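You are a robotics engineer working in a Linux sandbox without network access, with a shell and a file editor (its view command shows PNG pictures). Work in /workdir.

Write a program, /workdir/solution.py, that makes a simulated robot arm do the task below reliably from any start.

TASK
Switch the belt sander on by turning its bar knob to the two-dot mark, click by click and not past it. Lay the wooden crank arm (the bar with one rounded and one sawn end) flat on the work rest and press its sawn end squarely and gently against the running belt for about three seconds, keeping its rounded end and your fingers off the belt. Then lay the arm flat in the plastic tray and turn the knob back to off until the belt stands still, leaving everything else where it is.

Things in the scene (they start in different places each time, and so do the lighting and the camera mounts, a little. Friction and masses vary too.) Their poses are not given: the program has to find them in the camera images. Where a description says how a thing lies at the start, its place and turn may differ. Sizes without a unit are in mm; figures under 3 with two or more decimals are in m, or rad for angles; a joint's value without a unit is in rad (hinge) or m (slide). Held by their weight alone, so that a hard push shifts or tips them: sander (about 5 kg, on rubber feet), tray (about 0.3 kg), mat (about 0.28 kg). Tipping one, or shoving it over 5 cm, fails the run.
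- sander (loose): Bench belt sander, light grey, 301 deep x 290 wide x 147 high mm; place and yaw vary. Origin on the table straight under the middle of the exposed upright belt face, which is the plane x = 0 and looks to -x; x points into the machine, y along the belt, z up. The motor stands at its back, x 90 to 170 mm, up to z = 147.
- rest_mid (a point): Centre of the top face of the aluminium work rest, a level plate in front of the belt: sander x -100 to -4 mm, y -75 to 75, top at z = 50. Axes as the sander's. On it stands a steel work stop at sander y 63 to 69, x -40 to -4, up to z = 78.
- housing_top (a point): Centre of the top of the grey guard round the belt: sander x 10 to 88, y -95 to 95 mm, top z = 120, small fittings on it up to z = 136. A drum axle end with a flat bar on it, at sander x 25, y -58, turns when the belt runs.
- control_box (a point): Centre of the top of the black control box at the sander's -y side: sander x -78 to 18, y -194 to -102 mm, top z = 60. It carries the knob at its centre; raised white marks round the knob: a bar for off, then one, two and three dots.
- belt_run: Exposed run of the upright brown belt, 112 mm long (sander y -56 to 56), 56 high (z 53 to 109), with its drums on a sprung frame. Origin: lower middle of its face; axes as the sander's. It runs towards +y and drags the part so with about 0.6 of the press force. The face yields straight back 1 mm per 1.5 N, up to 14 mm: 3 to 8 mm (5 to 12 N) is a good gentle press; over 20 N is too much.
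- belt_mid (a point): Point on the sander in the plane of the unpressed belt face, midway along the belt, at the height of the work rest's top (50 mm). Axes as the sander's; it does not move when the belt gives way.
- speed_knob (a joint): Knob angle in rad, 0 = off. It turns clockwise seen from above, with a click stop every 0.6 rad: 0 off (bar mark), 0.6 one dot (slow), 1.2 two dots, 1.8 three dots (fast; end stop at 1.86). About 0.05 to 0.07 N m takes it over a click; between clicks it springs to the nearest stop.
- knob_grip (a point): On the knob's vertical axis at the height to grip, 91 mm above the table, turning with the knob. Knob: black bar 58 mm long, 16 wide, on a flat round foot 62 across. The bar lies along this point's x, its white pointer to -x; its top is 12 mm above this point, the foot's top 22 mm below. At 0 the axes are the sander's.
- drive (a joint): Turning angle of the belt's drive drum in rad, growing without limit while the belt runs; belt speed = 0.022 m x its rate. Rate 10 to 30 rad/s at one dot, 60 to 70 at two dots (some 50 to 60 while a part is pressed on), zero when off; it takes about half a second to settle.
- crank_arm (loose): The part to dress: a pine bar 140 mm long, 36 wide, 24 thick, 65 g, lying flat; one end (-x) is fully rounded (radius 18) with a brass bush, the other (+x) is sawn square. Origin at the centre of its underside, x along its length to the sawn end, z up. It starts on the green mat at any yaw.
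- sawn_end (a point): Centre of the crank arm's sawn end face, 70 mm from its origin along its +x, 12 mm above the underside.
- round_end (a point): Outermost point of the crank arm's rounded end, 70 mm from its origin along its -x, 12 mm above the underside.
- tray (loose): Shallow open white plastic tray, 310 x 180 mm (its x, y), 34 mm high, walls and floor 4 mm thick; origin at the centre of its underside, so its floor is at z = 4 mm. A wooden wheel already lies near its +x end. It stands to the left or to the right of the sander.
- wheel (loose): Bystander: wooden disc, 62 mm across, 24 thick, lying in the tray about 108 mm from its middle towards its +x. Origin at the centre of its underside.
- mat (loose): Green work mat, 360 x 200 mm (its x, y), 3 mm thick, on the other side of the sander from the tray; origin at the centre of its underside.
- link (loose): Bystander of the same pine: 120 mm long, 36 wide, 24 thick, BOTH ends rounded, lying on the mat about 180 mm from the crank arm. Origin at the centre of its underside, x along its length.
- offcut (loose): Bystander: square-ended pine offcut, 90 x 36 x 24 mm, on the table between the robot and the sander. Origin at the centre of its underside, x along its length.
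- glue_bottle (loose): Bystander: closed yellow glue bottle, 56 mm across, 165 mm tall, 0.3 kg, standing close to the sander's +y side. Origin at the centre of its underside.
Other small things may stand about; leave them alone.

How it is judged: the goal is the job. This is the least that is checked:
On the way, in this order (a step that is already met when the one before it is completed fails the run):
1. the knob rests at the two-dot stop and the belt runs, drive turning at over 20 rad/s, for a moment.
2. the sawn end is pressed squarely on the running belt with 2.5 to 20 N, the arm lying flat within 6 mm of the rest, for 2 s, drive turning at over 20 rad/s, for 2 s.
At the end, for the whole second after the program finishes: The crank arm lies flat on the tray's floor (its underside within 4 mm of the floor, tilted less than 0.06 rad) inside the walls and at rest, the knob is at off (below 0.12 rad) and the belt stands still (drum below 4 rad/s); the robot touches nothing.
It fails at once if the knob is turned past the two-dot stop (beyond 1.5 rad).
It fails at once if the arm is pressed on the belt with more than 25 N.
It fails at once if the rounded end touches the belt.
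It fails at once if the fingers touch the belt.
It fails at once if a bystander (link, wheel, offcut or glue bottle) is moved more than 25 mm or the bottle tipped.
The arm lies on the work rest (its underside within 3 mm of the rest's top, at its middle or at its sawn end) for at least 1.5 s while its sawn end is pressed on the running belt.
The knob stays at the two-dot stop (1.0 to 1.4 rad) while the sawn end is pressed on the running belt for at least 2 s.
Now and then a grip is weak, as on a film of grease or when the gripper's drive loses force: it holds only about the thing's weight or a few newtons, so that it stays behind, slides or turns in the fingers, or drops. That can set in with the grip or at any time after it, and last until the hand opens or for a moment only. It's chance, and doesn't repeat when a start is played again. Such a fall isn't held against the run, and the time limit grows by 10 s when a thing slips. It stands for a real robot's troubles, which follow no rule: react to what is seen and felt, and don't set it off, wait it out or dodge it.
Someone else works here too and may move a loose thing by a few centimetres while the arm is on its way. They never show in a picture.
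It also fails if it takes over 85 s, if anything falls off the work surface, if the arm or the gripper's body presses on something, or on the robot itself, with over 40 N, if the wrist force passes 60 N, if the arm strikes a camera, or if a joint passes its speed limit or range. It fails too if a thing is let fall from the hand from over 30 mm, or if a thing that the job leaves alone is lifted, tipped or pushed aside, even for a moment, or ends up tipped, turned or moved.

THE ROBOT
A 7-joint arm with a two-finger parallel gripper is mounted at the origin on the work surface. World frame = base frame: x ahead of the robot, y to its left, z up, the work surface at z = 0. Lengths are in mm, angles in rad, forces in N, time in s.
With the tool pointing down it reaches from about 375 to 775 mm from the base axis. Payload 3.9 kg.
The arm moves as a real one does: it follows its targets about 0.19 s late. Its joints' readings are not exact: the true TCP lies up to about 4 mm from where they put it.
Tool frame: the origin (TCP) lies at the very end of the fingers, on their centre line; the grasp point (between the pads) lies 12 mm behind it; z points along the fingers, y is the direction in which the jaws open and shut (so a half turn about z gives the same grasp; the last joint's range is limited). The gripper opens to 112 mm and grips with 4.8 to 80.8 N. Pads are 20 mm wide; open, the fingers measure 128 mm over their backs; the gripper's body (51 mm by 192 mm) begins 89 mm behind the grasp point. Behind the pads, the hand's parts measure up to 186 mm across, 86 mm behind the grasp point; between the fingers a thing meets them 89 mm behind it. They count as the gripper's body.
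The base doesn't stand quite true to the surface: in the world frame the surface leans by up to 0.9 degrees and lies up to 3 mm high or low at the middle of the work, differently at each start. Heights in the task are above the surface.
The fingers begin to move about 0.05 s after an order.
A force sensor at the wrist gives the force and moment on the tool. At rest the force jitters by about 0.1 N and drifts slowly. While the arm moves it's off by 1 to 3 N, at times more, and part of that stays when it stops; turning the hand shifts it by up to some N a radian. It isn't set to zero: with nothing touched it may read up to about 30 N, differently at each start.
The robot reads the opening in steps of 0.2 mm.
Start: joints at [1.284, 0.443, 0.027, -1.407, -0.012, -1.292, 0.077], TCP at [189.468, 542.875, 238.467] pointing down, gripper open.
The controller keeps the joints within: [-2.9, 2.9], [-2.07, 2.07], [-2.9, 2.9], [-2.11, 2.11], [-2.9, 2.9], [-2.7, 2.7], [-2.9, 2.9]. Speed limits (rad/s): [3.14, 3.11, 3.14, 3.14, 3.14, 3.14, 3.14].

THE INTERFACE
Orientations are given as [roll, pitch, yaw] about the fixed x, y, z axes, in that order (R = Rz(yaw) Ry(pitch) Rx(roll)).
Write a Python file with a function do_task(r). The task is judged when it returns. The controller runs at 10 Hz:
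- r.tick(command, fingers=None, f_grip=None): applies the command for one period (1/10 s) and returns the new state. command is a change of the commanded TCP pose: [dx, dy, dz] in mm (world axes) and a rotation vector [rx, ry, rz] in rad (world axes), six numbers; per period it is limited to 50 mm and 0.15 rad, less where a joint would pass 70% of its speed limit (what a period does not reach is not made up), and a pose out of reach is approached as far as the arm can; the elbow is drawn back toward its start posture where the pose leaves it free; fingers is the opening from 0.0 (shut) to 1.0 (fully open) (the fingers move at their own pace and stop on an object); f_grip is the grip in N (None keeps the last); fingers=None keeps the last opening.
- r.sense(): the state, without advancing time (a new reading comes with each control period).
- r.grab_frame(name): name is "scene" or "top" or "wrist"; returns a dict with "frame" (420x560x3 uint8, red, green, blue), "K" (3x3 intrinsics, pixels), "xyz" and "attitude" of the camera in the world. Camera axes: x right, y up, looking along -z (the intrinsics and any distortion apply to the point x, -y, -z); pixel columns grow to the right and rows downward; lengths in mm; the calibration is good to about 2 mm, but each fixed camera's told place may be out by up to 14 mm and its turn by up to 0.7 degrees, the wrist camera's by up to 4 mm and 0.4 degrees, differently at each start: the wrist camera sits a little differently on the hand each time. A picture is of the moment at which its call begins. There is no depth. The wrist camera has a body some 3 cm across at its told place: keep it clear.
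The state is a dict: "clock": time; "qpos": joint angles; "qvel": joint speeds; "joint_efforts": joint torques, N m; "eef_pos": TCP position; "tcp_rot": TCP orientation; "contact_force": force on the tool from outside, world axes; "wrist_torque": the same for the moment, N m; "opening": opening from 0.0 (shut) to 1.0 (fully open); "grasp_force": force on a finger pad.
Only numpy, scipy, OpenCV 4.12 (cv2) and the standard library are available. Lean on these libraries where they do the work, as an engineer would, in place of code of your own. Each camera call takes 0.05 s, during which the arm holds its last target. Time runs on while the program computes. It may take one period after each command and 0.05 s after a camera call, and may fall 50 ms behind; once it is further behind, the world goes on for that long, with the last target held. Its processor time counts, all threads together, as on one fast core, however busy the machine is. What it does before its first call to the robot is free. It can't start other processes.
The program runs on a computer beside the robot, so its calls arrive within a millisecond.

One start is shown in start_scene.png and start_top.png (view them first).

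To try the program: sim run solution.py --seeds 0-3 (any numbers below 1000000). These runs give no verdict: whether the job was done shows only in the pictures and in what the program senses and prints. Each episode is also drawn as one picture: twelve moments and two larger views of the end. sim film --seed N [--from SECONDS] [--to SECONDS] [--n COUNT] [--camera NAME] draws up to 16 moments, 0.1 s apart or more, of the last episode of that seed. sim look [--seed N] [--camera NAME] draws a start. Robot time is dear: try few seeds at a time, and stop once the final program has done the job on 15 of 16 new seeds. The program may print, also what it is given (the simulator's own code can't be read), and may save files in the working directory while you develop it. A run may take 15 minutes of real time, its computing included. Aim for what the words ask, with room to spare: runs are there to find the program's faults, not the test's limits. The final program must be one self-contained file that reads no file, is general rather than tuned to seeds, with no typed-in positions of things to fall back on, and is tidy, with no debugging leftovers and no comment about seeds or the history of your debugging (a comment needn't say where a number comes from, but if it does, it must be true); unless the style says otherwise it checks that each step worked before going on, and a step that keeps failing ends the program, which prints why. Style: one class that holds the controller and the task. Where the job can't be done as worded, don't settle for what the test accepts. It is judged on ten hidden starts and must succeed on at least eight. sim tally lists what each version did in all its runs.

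View /workdir/start_scene.png

View /workdir/start_top.png

```bash
cd /workdir; ls -la; sim --help; nproc; python3 -c "import cv2,scipy,numpy;print(cv2.__version__,scipy.__version__,numpy.__version__)"
```

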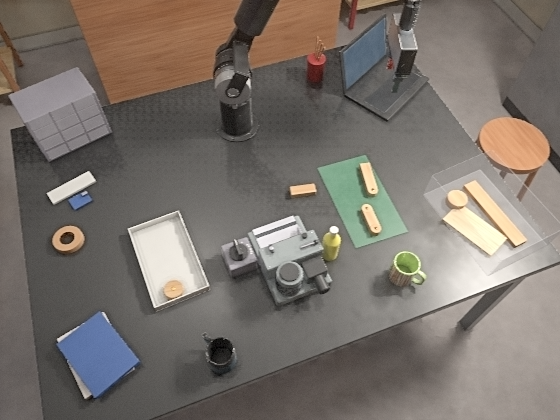

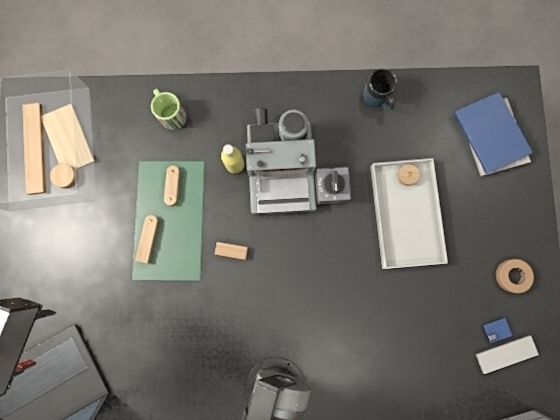

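```text
total 620
drwxr-xr-x  3 agent agent   4096 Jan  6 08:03 .
drwxr-xr-x 23 root  root    4096 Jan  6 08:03 ..
drwxr-xr-x  2 agent agent   4096 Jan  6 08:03 pics
-rw-r--r--  1 agent agent 331741 Jan  1  1970 start_scene.png
-rw-r--r--  1 agent agent 290334 Jan  1  1970 start_top.png
usage: sim [-h] {run,look,film,tally} ...

positional arguments:
  {run,look,film,tally}

options:
  -h, --help            show this help message and exit
4
4.12.0 1.16.1 2.3.5
```

```bash
cd /workdir; for c in run look film tally; do sim $c --help; done; ls pics; sim look --seed 1; sim look --seed 2 --camera wrist; ls pics
```

```text
usage: sim run [-h] [--seeds SEEDS] [--film] program

positional arguments:
  program

options:
  -h, --help     show this help message and exit
  --seeds SEEDS
  --film
usage: sim look [-h] [--seed SEED] [--camera CAMERA]

options:
  -h, --help       show this help message and exit
  --seed SEED
  --camera CAMERA
usage: sim film [-h] [--seed SEED] [--from START] [--to STOP] [--n N]
                [--camera CAMERA]

options:
  -h, --help       show this help message and exit
  --seed SEED
  --from START
  --to STOP
  --n N
  --camera CAMERA
usage: sim tally [-h] [program]

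positional arguments:
  program

options:
  -h, --help  show this help message and exit
picture: /workdir/pics/look_1.png
picture: /workdir/pics/look_2.png
look_1.png
look_2.png
```

View /workdir/pics/look_1.png

View /workdir/pics/look_2.png

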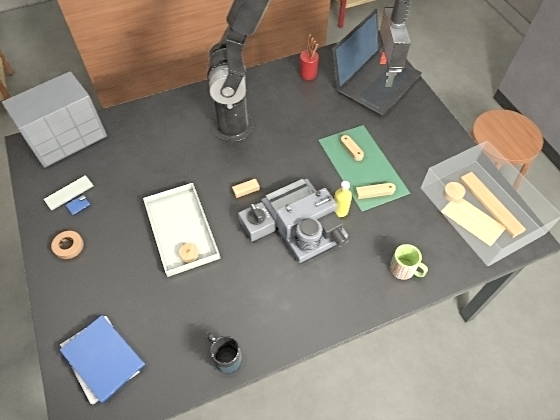

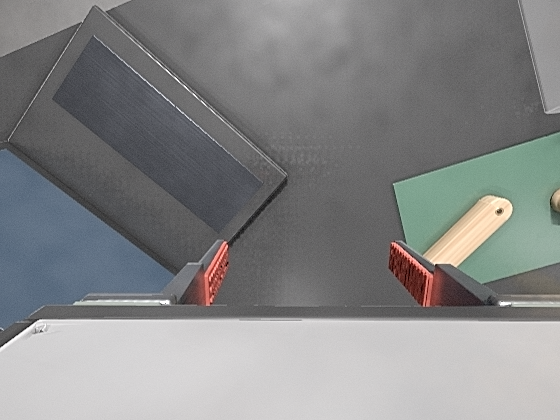

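```bash
cd /workdir; mkdir -p dev; for s in 0 2 3 4 5 6 7 8 9 10 11 12; do sim look --seed $s --camera top >/dev/null; cp pics/look_$s.png dev/top_$s.png; done
python3 -c "
import cv2,numpy as np
ims=[cv2.imread(f'dev/top_{s}.png') for s in [0,2,3,4,5,6,7,8,9,10,11,12]]
cv2.imwrite('dev/m.png',np.vstack([np.hstack(ims[i:i+3]) for i in range(0,12,3)]))"
cat > dev/p0.py <<'E'
import numpy as np, pickle
def do_task(r):
    s=r.sense(); print(s)
    for n in ['scene','top','wrist']:
        f=r.grab_frame(n); print(n,{k:v for k,v in f.items() if k!='frame'})
E
sim run dev/p0.py --seeds 0
```

View /workdir/dev/m.png

```text
seed 0: ran (1.45 s)
  peaks (forces smoothed over 0.04 s; joint_speed as a share of its limit): {'wrist_N': 0.02, 'joint_speed': 0.0}
  printed:
    {'clock': 0.0, 'qpos': array([ 1.28388265,  0.44351889,  0.02752454, -1.40801874, -0.01209977,
           -1.29164195,  0.07703576]), 'qvel': array([-0.00325512, -0.00125509, -0.00252596, -0.0001104 ,  0.00156507,
            0.00557226,  0.00046217]), 'joint_efforts': array([-6.96883794e-02, -4.13757103e+01, -1.56137779e+00,  1.29368996e+01,
           -7.25501816e-01, -3.05024807e-02,  1.89979248e-02]), 'eef_pos': array([189.28518098, 542.55515346, 237.83482722]), 'tcp_rot': array([-3.14151896e+00,  1.42992337e-03,  1.23506036e+00]), 'contact_force': array([  3.54924682,   6.67104997, -11.16440129]), 'wrist_torque': array([ 0.16328671, -0.20989965, -0.07528992]), 'grasp_force': 0.0, 'opening': 1.0000089206066012}
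    scene {'K': array([[487.81176595,   0.        , 278.87505401],
           [  0.        , 487.81176595, 209.49683316],
           [  0.        ,   0.        ,   1.        ]]), 'xyz': array([1295.45392572, -347.941777  , 1504.81441432]), 'attitude': array([ 0.55972287, -0.01447255,  1.19687873])}
    top {'K': array([[421.9696126 ,   0.        , 281.95692486],
           [  0.        , 421.9696126 , 211.24314891],
           [  0.        ,   0.        ,   1.        ]]), 'xyz': array([ 330.02397025,  -36.90821585, 1248.37673443]), 'attitude': array([ 0.15490435,  0.00717675, -1.58379943])}
    wrist {'K': array([[290.77367393,   0.        , 280.41756374],
           [  0.        , 290.77367393, 213.14363112],
           [  0.        ,   0.        ,   1.        ]]), 'xyz': array([195.25389053, 617.10667599, 429.49870425]), 'attitude': array([-2.38733773e-01,  1.32688109e-04, -3.37124378e-01])}
1 run
cp: cannot stat 'pics/look_0.png': No such file or directory
[ WARN:0@0.014] global loadsave.cpp:275 findDecoder imread_('dev/top_0.png'): can't open/read file: check file path/integrity
Traceback (most recent call last):
  File "<string>", line 4, in <module>
    cv2.imwrite('dev/m.png',np.vstack([np.hstack(ims[i:i+3]) for i in range(0,12,3)]))
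                                       ~~~~~~~~~^^^^^^^^^^^^
ValueError: all the input arrays must have same number of dimensions, but the array at index 0 has 1 dimension(s) and the array at index 1 has 3 dimension(s)
```

```text
The path /workdir/dev/m.png does not exist. Please provide a valid path.
```

```bash
cd /workdir; ls pics; sim look --seed 13 --camera top; cp pics/look_13.png dev/top_13.png
python3 -c "
import cv2,numpy as np
ims=[cv2.imread(f'dev/top_{s}.png') for s in [2,3,4,5,6,7,8,9,10,11,12,13]]
cv2.imwrite('dev/m.png',np.vstack([np.hstack(ims[i:i+3]) for i in range(0,12,3)]))"
```

View /workdir/dev/m.png

```text
look_1.png
look_10.png
look_11.png
look_12.png
look_13.png
look_14.png
look_2.png
look_3.png
look_4.png
look_5.png
look_6.png
look_7.png
look_8.png
look_9.png
picture: /workdir/pics/look_15.png
```

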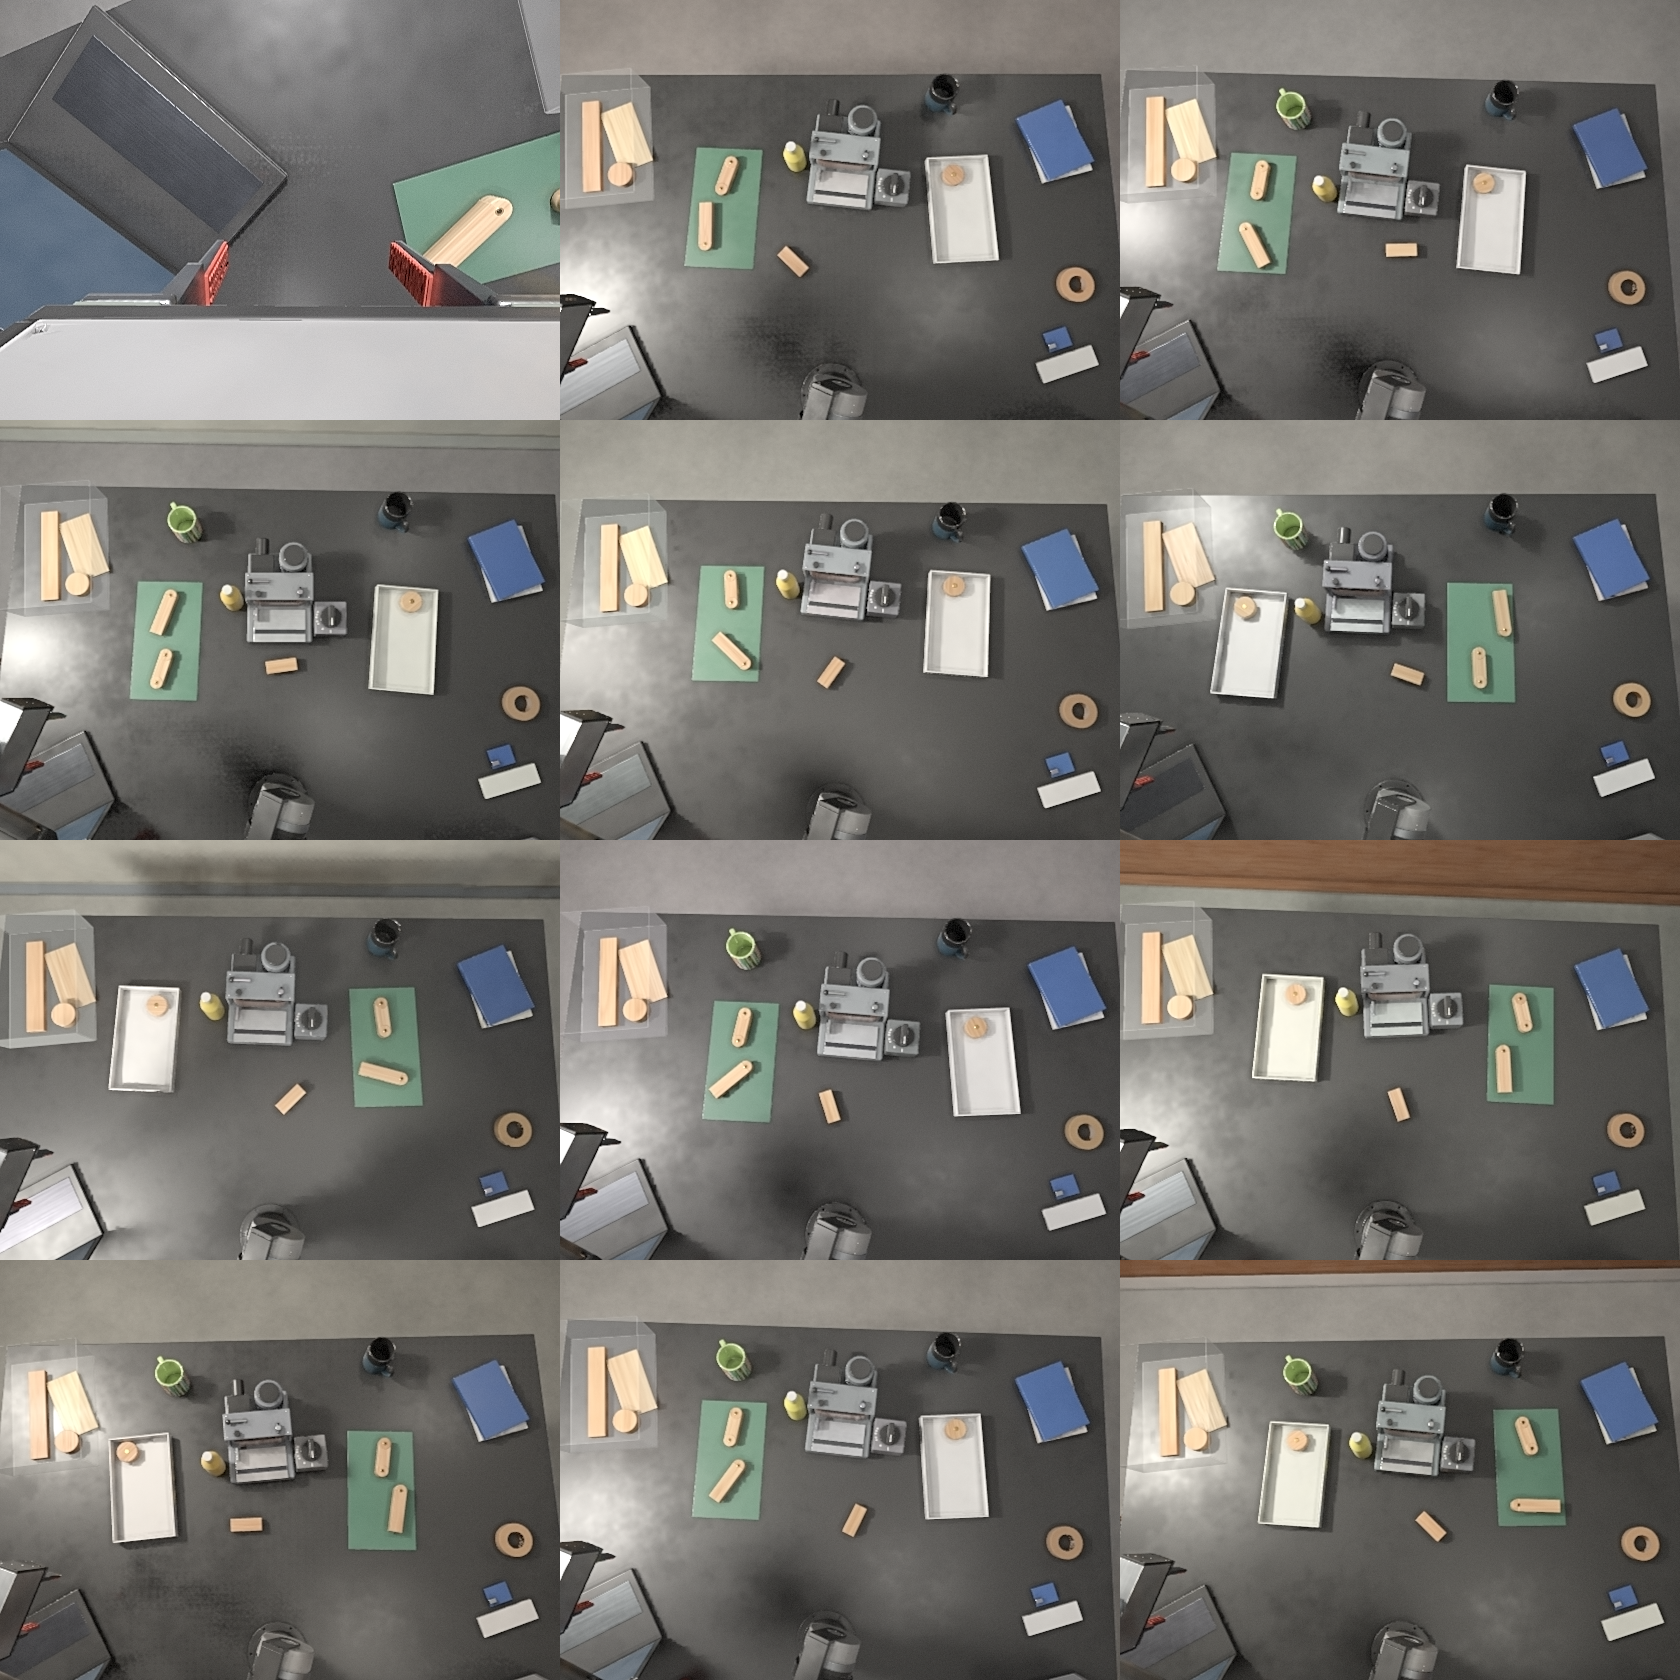

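```bash
cd /workdir; cat > dev/p1.py <<'E'
import numpy as np, pickle, os
from scipy.spatial.transform import Rotation as Rot
def do_task(r):
    s=r.sense(); log=[]; fr=[]
    tag='%d'%(abs(s['contact_force'][0])*1000)
    def grab(n):
        f=r.grab_frame(n); f['name']=n; f['s']=r.sense(); fr.append(f)
    for n in ['scene','top','wrist']: grab(n)
    cmd=np.r_[s['eef_pos'],s['tcp_rot'][2]]
    def go(p,T,fingers=None):
        nonlocal cmd
        p=np.array(p,float); a=cmd.copy(); n=int(T*10)
        for i in range(1,n+6):
            u=min(1,i/n); u=u*u*(3-2*u); q=a+(p-a)*u; d=q-cmd; cmd=q
            s=r.tick([d[0],d[1],d[2],0,0,d[3]],fingers); log.append((cmd.copy(),s))
        print(np.round(cmd,2),np.round(s['eef_pos'],2),np.round(s['tcp_rot'],4),np.round(s['qpos'],2),np.round(s['contact_force'],1))
        grab('wrist')
    go([480,330,200,0],1.5)
    go([540,0,220,0],1.5,0.6)
    go([570,-140,170,0],1,0.32)
    go([570,-140,170,-1.2],1.2,0.0)
    go([480,-350,200,0],1.5,1)
    pickle.dump((fr,log),open(f'dev/d_{tag}.pkl','wb')); print(tag)
E
sim run dev/p1.py --seeds 0-2; ls dev pics
```

```text
seed 0: ran (10.9 s)
  peaks (forces smoothed over 0.04 s; joint_speed as a share of its limit): {'wrist_N': 1.13, 'joint_speed': 0.46}
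  printed:
    [480. 330. 200.   0.] [480.13 331.18 200.18] [-3.1406e+00  6.0000e-04 -2.0000e-04] [ 0.8   0.54 -0.21 -1.39  0.11 -1.22  0.58] [  5.4   5.  -11.8]
    [540.   0. 220.   0.] [540.4    0.98 220.93] [-3.1413e+00 -1.0000e-03  3.2000e-03] [ 0.19  0.43 -0.17 -1.5   0.08 -1.22  0.01] [  5.5   4.8 -11.1]
    [ 570. -140.  170.    0.] [ 570.36 -139.12  170.11] [-3.1414e+00  1.0000e-03  3.1000e-03] [-0.11  0.54 -0.1  -1.45  0.05 -1.15 -0.22] [  5.7   4.4 -11.3]
    [ 570.  -140.   170.    -1.2] [ 572.43 -138.72  169.08] [-3.1415e+00 -6.0000e-04 -1.1969e+00] [-0.03  0.58 -0.23 -1.41  0.14 -1.16  0.92] [  4.6   1.9 -11.4]
    [ 480. -350.  200.    0.] [ 480.28 -349.25  202.43] [ 3.14e+00 -2.30e-03 -0.00e+00] [-0.6   0.5   0.06 -1.42 -0.03 -1.23 -0.54] [  5.6   4.5 -11.5]
    3549
seed 1: ran (10.9 s)
  peaks (forces smoothed over 0.04 s; joint_speed as a share of its limit): {'wrist_N': 1.16, 'joint_speed': 0.46}
  printed:
    [480. 330. 200.   0.] [480.14 331.17 200.05] [-3.1408e+00  7.0000e-04 -2.0000e-04] [ 0.8   0.54 -0.21 -1.39  0.11 -1.22  0.58] [-1.1 -6.1 -3. ]
    [540.   0. 220.   0.] [540.4    0.93 220.94] [-3.1414e+00 -1.0000e-03  3.1000e-03] [ 0.19  0.43 -0.17 -1.5   0.08 -1.22  0.01] [-1.1 -6.4 -3. ]
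    [ 570. -140.  170.    0.] [ 570.4  -139.16  170.15] [-3.1414e+00  9.0000e-04  3.1000e-03] [-0.11  0.54 -0.1  -1.45  0.05 -1.15 -0.22] [-1.1 -6.  -2.8]
    [ 570.  -140.   170.    -1.2] [ 572.41 -138.76  169.07] [-3.1416e+00 -5.0000e-04 -1.1970e+00] [-0.03  0.58 -0.23 -1.41  0.14 -1.16  0.92] [-1.8 -4.5 -2.7]
    [ 480. -350.  200.    0.] [ 480.29 -349.27  202.44] [ 3.14e+00 -2.30e-03 -1.00e-04] [-0.6   0.5   0.06 -1.42 -0.03 -1.23 -0.54] [-0.8 -6.1 -2.8]
    951
seed 2: ran (10.9 s)
  peaks (forces smoothed over 0.04 s; joint_speed as a share of its limit): {'wrist_N': 1.26, 'joint_speed': 0.46}
  printed:
    [480. 330. 200.   0.] [480.23 331.2  200.14] [-3.1407e+00  6.0000e-04 -3.0000e-04] [ 0.8   0.54 -0.21 -1.39  0.11 -1.22  0.58] [-1.  -3.1 -9.9]
    [540.   0. 220.   0.] [540.43   0.92 220.96] [-3.1413e+00 -1.1000e-03  3.1000e-03] [ 0.19  0.43 -0.17 -1.5   0.08 -1.22  0.01] [-1.  -2.9 -9.3]
    [ 570. -140.  170.    0.] [ 570.37 -139.18  170.12] [-3.1414e+00  1.0000e-03  3.0000e-03] [-0.11  0.54 -0.1  -1.45  0.05 -1.15 -0.22] [-0.9 -3.1 -9.5]
    [ 570.  -140.   170.    -1.2] [ 572.41 -138.78  169.07] [-3.1415e+00 -5.0000e-04 -1.1970e+00] [-0.03  0.58 -0.23 -1.41  0.14 -1.16  0.92] [-1.2 -2.2 -9.9]
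    [ 480. -350.  200.    0.] [ 480.29 -349.29  202.47] [ 3.14e+00 -2.30e-03 -0.00e+00] [-0.6   0.5   0.06 -1.41 -0.03 -1.23 -0.54] [-1.  -2.9 -9.6]
    266
seed 0 drawn, picture: /workdir/pics/film_4_0.png
seed 1 drawn, picture: /workdir/pics/film_4_1.png
seed 2 drawn, picture: /workdir/pics/film_4_2.png
3 run
dev:
d_266.pkl
d_3549.pkl
d_951.pkl
m.png
p0.py
p1.py
top_10.png
top_11.png
top_12.png
top_13.png
top_2.png
top_3.png
top_4.png
top_5.png
top_6.png
top_7.png
top_8.png
top_9.png

pics:
film_4_0.png
film_4_1.png
film_4_2.png
look_1.png
look_10.png
look_11.png
look_12.png
look_13.png
look_14.png
look_15.png
look_2.png
look_3.png
look_4.png
look_5.png
look_6.png
look_7.png
look_8.png
look_9.png
```

```bash
cd /workdir; cat > dev/v.py <<'E'
import pickle,cv2,numpy as np
from scipy.spatial.transform import Rotation as Rot
np.set_printoptions(suppress=True,precision=3,linewidth=150)
rows=[]
for t in ['3549','951','266']:
    fr,log=pickle.load(open(f'dev/d_{t}.pkl','rb'))
    rows.append(np.hstack([fr[i]['frame'][...,::-1] for i in (3,4,5)]))
    for f in fr[2:]:
        Rt=Rot.from_euler('xyz',f['s']['tcp_rot']); Rc=Rot.from_euler('xyz',f['attitude'])
        print(t,Rt.inv().apply(f['xyz']-f['s']['eef_pos']),(Rt.inv()*Rc).as_euler('xyz'),f['K'][[0,0,1],[0,2,2]])
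rows.append(np.hstack([fr[i]['frame'][...,::-1] for i in (6,7,1)]))
cv2.imwrite('dev/m.png',np.vstack(rows))
for c,s in log[20:75]: print(round(s['clock'],2),c,s['eef_pos'],s['tcp_rot'][2].round(3),s['contact_force'],s['wrist_torque'],round(s['opening'],3))
E
python3 dev/v.py
```

View /workdir/dev/m.png

```text
3549 [  72.076  -18.959 -191.778] [ 2.904 -0.     1.572] [290.774 280.418 213.144]
3549 [  71.785  -18.716 -192.098] [ 2.904 -0.001  1.572] [290.774 280.418 213.144]
3549 [  71.816  -19.019 -191.944] [ 2.904 -0.     1.572] [290.774 280.418 213.144]
3549 [  71.869  -19.062 -191.868] [ 2.904 -0.     1.572] [290.774 280.418 213.144]
3549 [  72.024  -19.348 -192.157] [ 2.905 -0.001  1.571] [290.774 280.418 213.144]
3549 [  71.992  -18.944 -191.597] [ 2.904 -0.     1.573] [290.774 280.418 213.144]
951 [  72.06   -18.961 -191.746] [ 2.904 -0.     1.572] [290.774 280.418 213.144]
951 [  71.789  -18.695 -192.081] [ 2.904 -0.001  1.572] [290.774 280.418 213.144]
951 [  71.807  -19.019 -191.934] [ 2.904 -0.     1.572] [290.774 280.418 213.144]
951 [  71.876  -19.076 -191.872] [ 2.904 -0.     1.572] [290.774 280.418 213.144]
951 [  72.011  -19.322 -192.143] [ 2.905 -0.001  1.572] [290.774 280.418 213.144]
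951 [  71.999  -18.976 -191.615] [ 2.904 -0.     1.573] [290.774 280.418 213.144]
266 [  72.084  -18.949 -191.773] [ 2.904 -0.     1.572] [290.774 280.418 213.144]
266 [  71.776  -18.718 -192.096] [ 2.904 -0.001  1.572] [290.774 280.418 213.144]
266 [  71.799  -19.006 -191.926] [ 2.904 -0.     1.572] [290.774 280.418 213.144]
266 [  71.877  -19.073 -191.884] [ 2.904 -0.     1.572] [290.774 280.418 213.144]
266 [  72.031  -19.332 -192.159] [ 2.905 -0.001  1.571] [290.774 280.418 213.144]
266 [  72.015  -18.957 -191.588] [ 2.904 -0.     1.573] [290.774 280.418 213.144]
2.3 [480.764 325.796 200.255   0.   ] [480.994 331.428 199.307] 0.0 [-0.994 -2.573 -9.481] [ 0.182 -0.012 -0.015] 0.977
2.4 [482.916 313.964 200.972   0.   ] [480.813 329.064 198.706] -0.0 [-1.265 -2.032 -9.51 ] [ 0.22  -0.015 -0.006] 0.88
2.5 [486.24 295.68 202.08   0.  ] [480.76  321.587 199.344] -0.0 [-1.508 -2.355 -9.966] [ 0.221  0.021 -0.014] 0.77
2.6 [490.524 272.116 203.508   0.   ] [483.355 308.736 200.931] 0.001 [-0.807 -2.068 -9.293] [ 0.243 -0.02   0.   ] 0.658
2.7 [495.556 244.444 205.185   0.   ] [487.196 290.241 202.753] 0.001 [-1.329 -2.699 -9.73 ] [ 0.204 -0.022 -0.013] 0.607
2.8 [501.12 213.84 207.04   0.  ] [491.308 267.877 204.337] 0.003 [ -1.679  -2.529 -11.151] [ 0.215 -0.018 -0.009] 0.6
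2.9 [507.004 181.476 209.001   0.   ] [495.922 242.426 205.898] 0.006 [ -2.099  -0.914 -10.256] [ 0.218 -0.001 -0.005] 0.6
3.0 [512.996 148.524 210.999   0.   ] [501.656 212.707 207.795] 0.006 [-0.639 -3.05  -9.137] [ 0.193 -0.021 -0.016] 0.6
3.1 [518.88 116.16 212.96   0.  ] [507.799 180.794 209.847] 0.006 [ -0.536  -2.2   -10.202] [ 0.163 -0.024  0.003] 0.6
3.2 [524.444  85.556 214.815   0.   ] [514.139 148.531 211.907] 0.005 [-1.595 -3.42  -9.248] [ 0.156 -0.026 -0.008] 0.6
3.3 [529.476  57.884 216.492   0.   ] [520.849 117.045 213.829] 0.005 [-0.614 -4.29  -9.23 ] [ 0.143 -0.031  0.001] 0.6
3.4 [533.76  34.32 217.92   0.  ] [526.585  87.114 214.959] 0.004 [-0.28  -3.072 -9.054] [ 0.138 -0.077 -0.009] 0.6
3.5 [537.084  16.036 219.028   0.   ] [529.084  59.773 215.33 ] 0.003 [-1.275 -3.131 -9.621] [ 0.115  0.001 -0.004] 0.6
3.6 [539.236   4.204 219.745   0.   ] [532.86   36.453 217.77 ] -0.0 [-0.997 -3.535 -9.197] [ 0.116 -0.035 -0.002] 0.6
3.7 [540.   0. 220.   0.] [535.783  17.415 220.312] -0.004 [-0.603 -4.313 -9.185] [ 0.092 -0.042 -0.014] 0.6
3.8 [540.   0. 220.   0.] [537.701   5.736 222.361] -0.006 [-0.743 -3.27  -8.623] [ 0.077 -0.027 -0.015] 0.6
3.9 [540.   0. 220.   0.] [539.181   1.94  222.842] -0.003 [-0.874 -3.056 -9.195] [ 0.131 -0.02  -0.007] 0.6
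4.0 [540.   0. 220.   0.] [539.714   1.228 221.934] -0.001 [-0.594 -2.57  -9.566] [ 0.166 -0.023 -0.01 ] 0.6
4.1 [540.   0. 220.   0.] [540.004   1.076 221.257] 0.001 [-0.604 -3.103 -9.633] [ 0.171 -0.021  0.004] 0.6
4.2 [540.   0. 220.   0.] [540.43    0.923 220.959] 0.003 [-1.029 -2.926 -9.276] [ 0.155 -0.028 -0.001] 0.6
4.35 [540.84  -3.92 218.6    0.  ] [540.988   0.671 220.511] 0.002 [-0.74  -2.61  -9.509] [ 0.186 -0.02  -0.005] 0.575
4.45 [543.12 -14.56 214.8    0.  ] [541.284  -1.129 220.291] 0.0 [-0.626 -1.701 -9.43 ] [ 0.213 -0.032 -0.005] 0.48
4.55 [546.48 -30.24 209.2    0.  ] [541.582  -6.984 219.298] 0.001 [-1.43  -1.847 -9.192] [ 0.22   0.022 -0.002] 0.37
4.65 [550.56 -49.28 202.4    0.  ] [543.993 -18.336 215.108] 0.001 [-0.79  -2.857 -8.604] [ 0.214 -0.033 -0.008] 0.326
4.75 [555. -70. 195.   0.] [545.992 -34.186 208.064] 0.0 [-0.474 -2.537 -9.522] [ 0.197 -0.019 -0.015] 0.321
4.85 [559.44 -90.72 187.6    0.  ] [549.087 -52.904 200.81 ] -0.0 [ -0.747  -1.865 -10.277] [ 0.19  -0.022  0.001] 0.319
4.95 [ 563.52 -109.76  180.8     0.  ] [553.352 -72.91  193.738] -0.001 [ -0.94   -2.799 -10.307] [ 0.166 -0.03  -0.011] 0.319
5.05 [ 566.88 -125.44  175.2     0.  ] [557.418 -92.634 186.637] -0.002 [ -1.701  -2.979 -10.18 ] [ 0.151 -0.028 -0.011] 0.319
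5.15 [ 569.16 -136.08  171.4     0.  ] [ 561.009 -110.376  180.082] -0.003 [ -1.376  -4.019 -10.21 ] [ 0.123 -0.044 -0.01 ] 0.319
5.25 [ 570. -140.  170.    0.] [ 564.036 -124.728  174.85 ] -0.004 [-0.296 -3.148 -9.838] [ 0.092 -0.028 -0.006] 0.319
5.35 [ 570. -140.  170.    0.] [ 566.806 -133.985  171.875] -0.003 [ -0.939  -3.28  -10.02 ] [ 0.1   -0.05  -0.007] 0.319
5.45 [ 570. -140.  170.    0.] [ 568.445 -137.812  170.776] -0.002 [-0.938 -3.248 -9.878] [ 0.135 -0.031 -0.014] 0.319
5.55 [ 570. -140.  170.    0.] [ 569.392 -138.775  170.636] -0.001 [-1.149 -2.948 -9.661] [ 0.162 -0.037 -0.011] 0.319
5.65 [ 570. -140.  170.    0.] [ 569.931 -138.968  170.36 ] 0.001 [-1.029 -2.614 -9.824] [ 0.17  -0.036 -0.012] 0.319
5.75 [ 570. -140.  170.    0.] [ 570.372 -139.185  170.12 ] 0.003 [-0.876 -3.133 -9.476] [ 0.169 -0.025 -0.004] 0.319
5.9 [ 570.    -140.     170.      -0.024] [ 570.917 -139.44   169.806] 0.0 [-0.96  -2.916 -9.372] [ 0.164 -0.022 -0.011] 0.296
6.0 [ 570.    -140.     170.      -0.089] [ 570.97  -139.595  169.767] -0.013 [-1.101 -2.992 -9.594] [ 0.154 -0.025 -0.017] 0.199
6.1 [ 570.    -140.     170.      -0.188] [ 570.981 -139.619  169.768] -0.05 [-0.95  -2.155 -9.92 ] [ 0.201 -0.048 -0.   ] 0.089
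6.2 [ 570.    -140.     170.      -0.311] [ 570.011 -141.438  170.253] -0.119 [ -0.393  -2.605 -10.032] [ 0.148 -0.044  0.009] 0.013
6.3 [ 570.    -140.     170.      -0.451] [ 569.829 -142.412  171.497] -0.219 [-0.211 -3.227 -9.706] [ 0.163 -0.05   0.013] 0.004
6.4 [ 570.  -140.   170.    -0.6] [ 570.287 -142.711  171.826] -0.34 [-1.637 -3.104 -9.954] [ 0.137 -0.064 -0.005] 0.004
6.5 [ 570.    -140.     170.      -0.749] [ 570.767 -142.823  171.722] -0.475 [-1.139 -3.247 -9.527] [ 0.146 -0.084  0.006] 0.004
6.6 [ 570.    -140.     170.      -0.889] [ 571.304 -142.977  171.634] -0.618 [ -1.712  -3.729 -10.044] [ 0.134 -0.111  0.001] 0.004
6.7 [ 570.    -140.     170.      -1.012] [ 571.28  -143.022  171.563] -0.76 [ -0.734  -2.096 -10.538] [ 0.123 -0.123  0.017] 0.004
6.8 [ 570.    -140.     170.      -1.111] [ 571.214 -143.033  171.475] -0.893 [-0.028 -1.923 -9.82 ] [ 0.095 -0.127  0.021] 0.004
6.9 [ 570.    -140.     170.      -1.176] [ 571.229 -143.066  171.481] -1.008 [-1.629 -2.612 -9.32 ] [ 0.088 -0.145  0.026] 0.004
7.0 [ 570.  -140.   170.    -1.2] [ 571.185 -143.104  171.403] -1.098 [-0.824 -2.601 -9.527] [ 0.072 -0.137  0.029] 0.004
7.1 [ 570.  -140.   170.    -1.2] [ 571.194 -143.113  171.392] -1.154 [-1.542 -2.225 -9.46 ] [ 0.068 -0.142  0.024] 0.004
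7.2 [ 570.  -140.   170.    -1.2] [ 571.183 -143.069  171.383] -1.184 [-1.6   -2.417 -9.426] [ 0.056 -0.147  0.017] 0.004
7.3 [ 570.  -140.   170.    -1.2] [ 571.374 -140.756  170.911] -1.195 [-1.248 -2.074 -9.253] [ 0.09  -0.162  0.026] 0.004
7.4 [ 570.  -140.   170.    -1.2] [ 572.193 -138.879  169.991] -1.196 [-1.47  -1.939 -9.688] [ 0.08  -0.17   0.026] 0.004
7.5 [ 570.  -140.   170.    -1.2] [ 572.414 -138.777  169.065] -1.197 [-1.247 -2.238 -9.935] [ 0.052 -0.178  0.026] 0.004
7.65 [ 568.853 -142.676  170.382   -1.185] [ 571.    -139.279  169.15 ] -1.198 [-1.597 -2.487 -9.667] [ 0.07  -0.169  0.03 ] 0.027
7.75 [ 565.627 -150.204  171.458   -1.142] [ 569.999 -140.759  170.027] -1.192 [ -1.241  -2.062 -10.289] [ 0.07  -0.169  0.038] 0.125
7.85 [ 560.64  -161.84   173.12    -1.075] [ 567.878 -144.823  170.976] -1.166 [-2.077 -2.682 -9.93 ] [ 0.102 -0.178  0.019] 0.235
```

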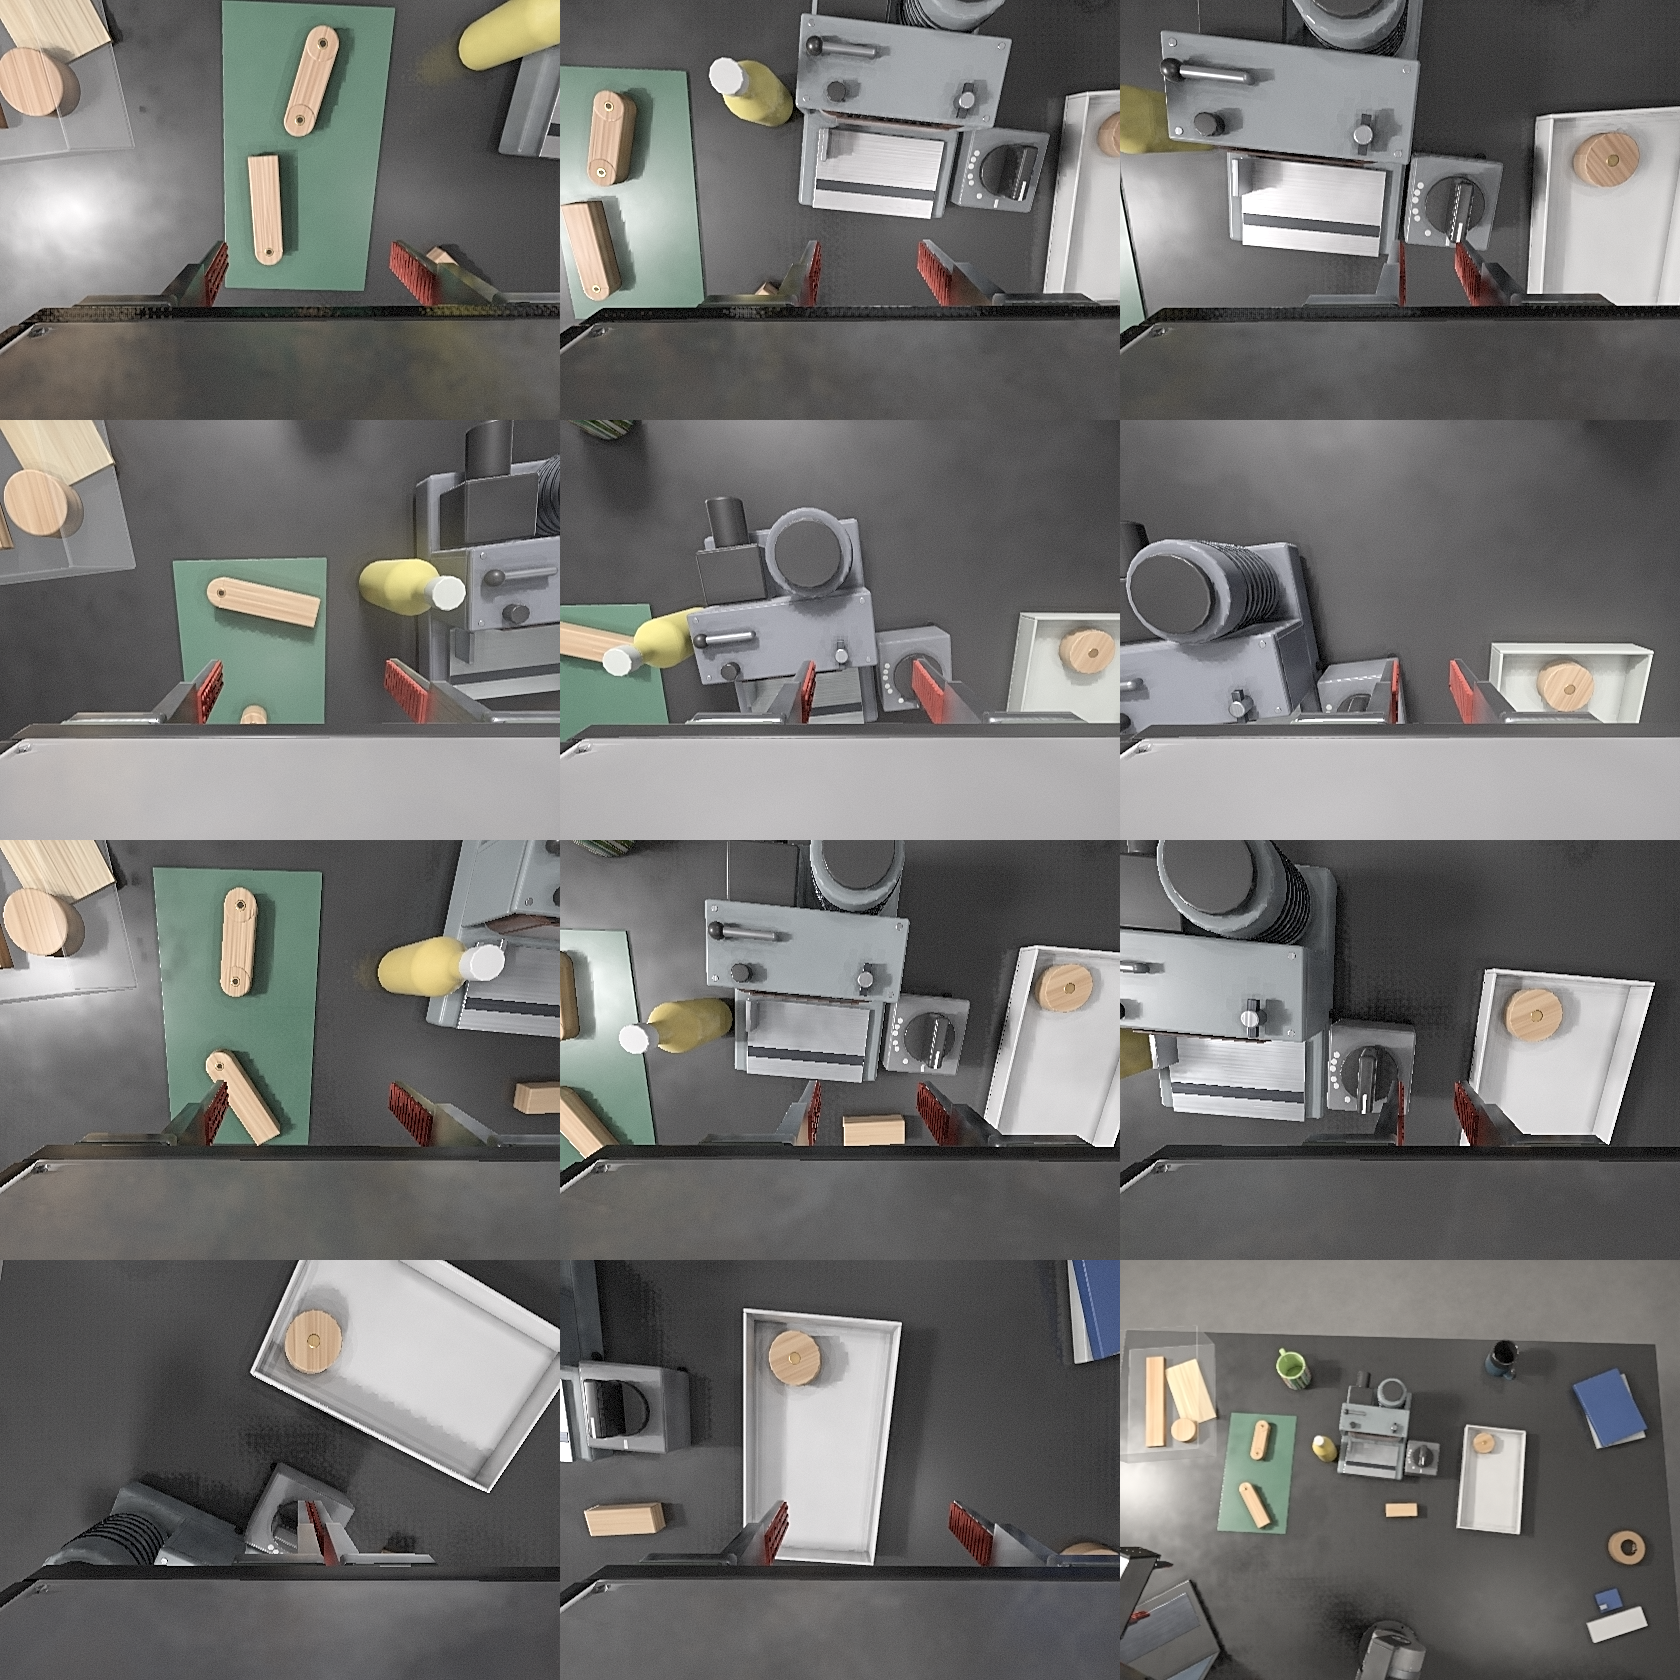

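```bash
cd /workdir; cat > dev/v.py <<'E'
import pickle,cv2,numpy as np
D={t:pickle.load(open(f'dev/d_{t}.pkl','rb'))[0] for t in ['3549','951','266']}
up=lambda a,k:cv2.resize(a[...,::-1],None,fx=k,fy=k,interpolation=cv2.INTER_CUBIC)
cv2.imwrite('dev/a.png',np.vstack([up(D['3549'][5]['frame'][10:320,20:420],4)]))
cv2.imwrite('dev/b.png',np.vstack([up(D[t][7]['frame'][225:325,180:460],5) for t in D]))
E
python3 dev/v.py
```

View /workdir/dev/a.png

View /workdir/dev/b.png

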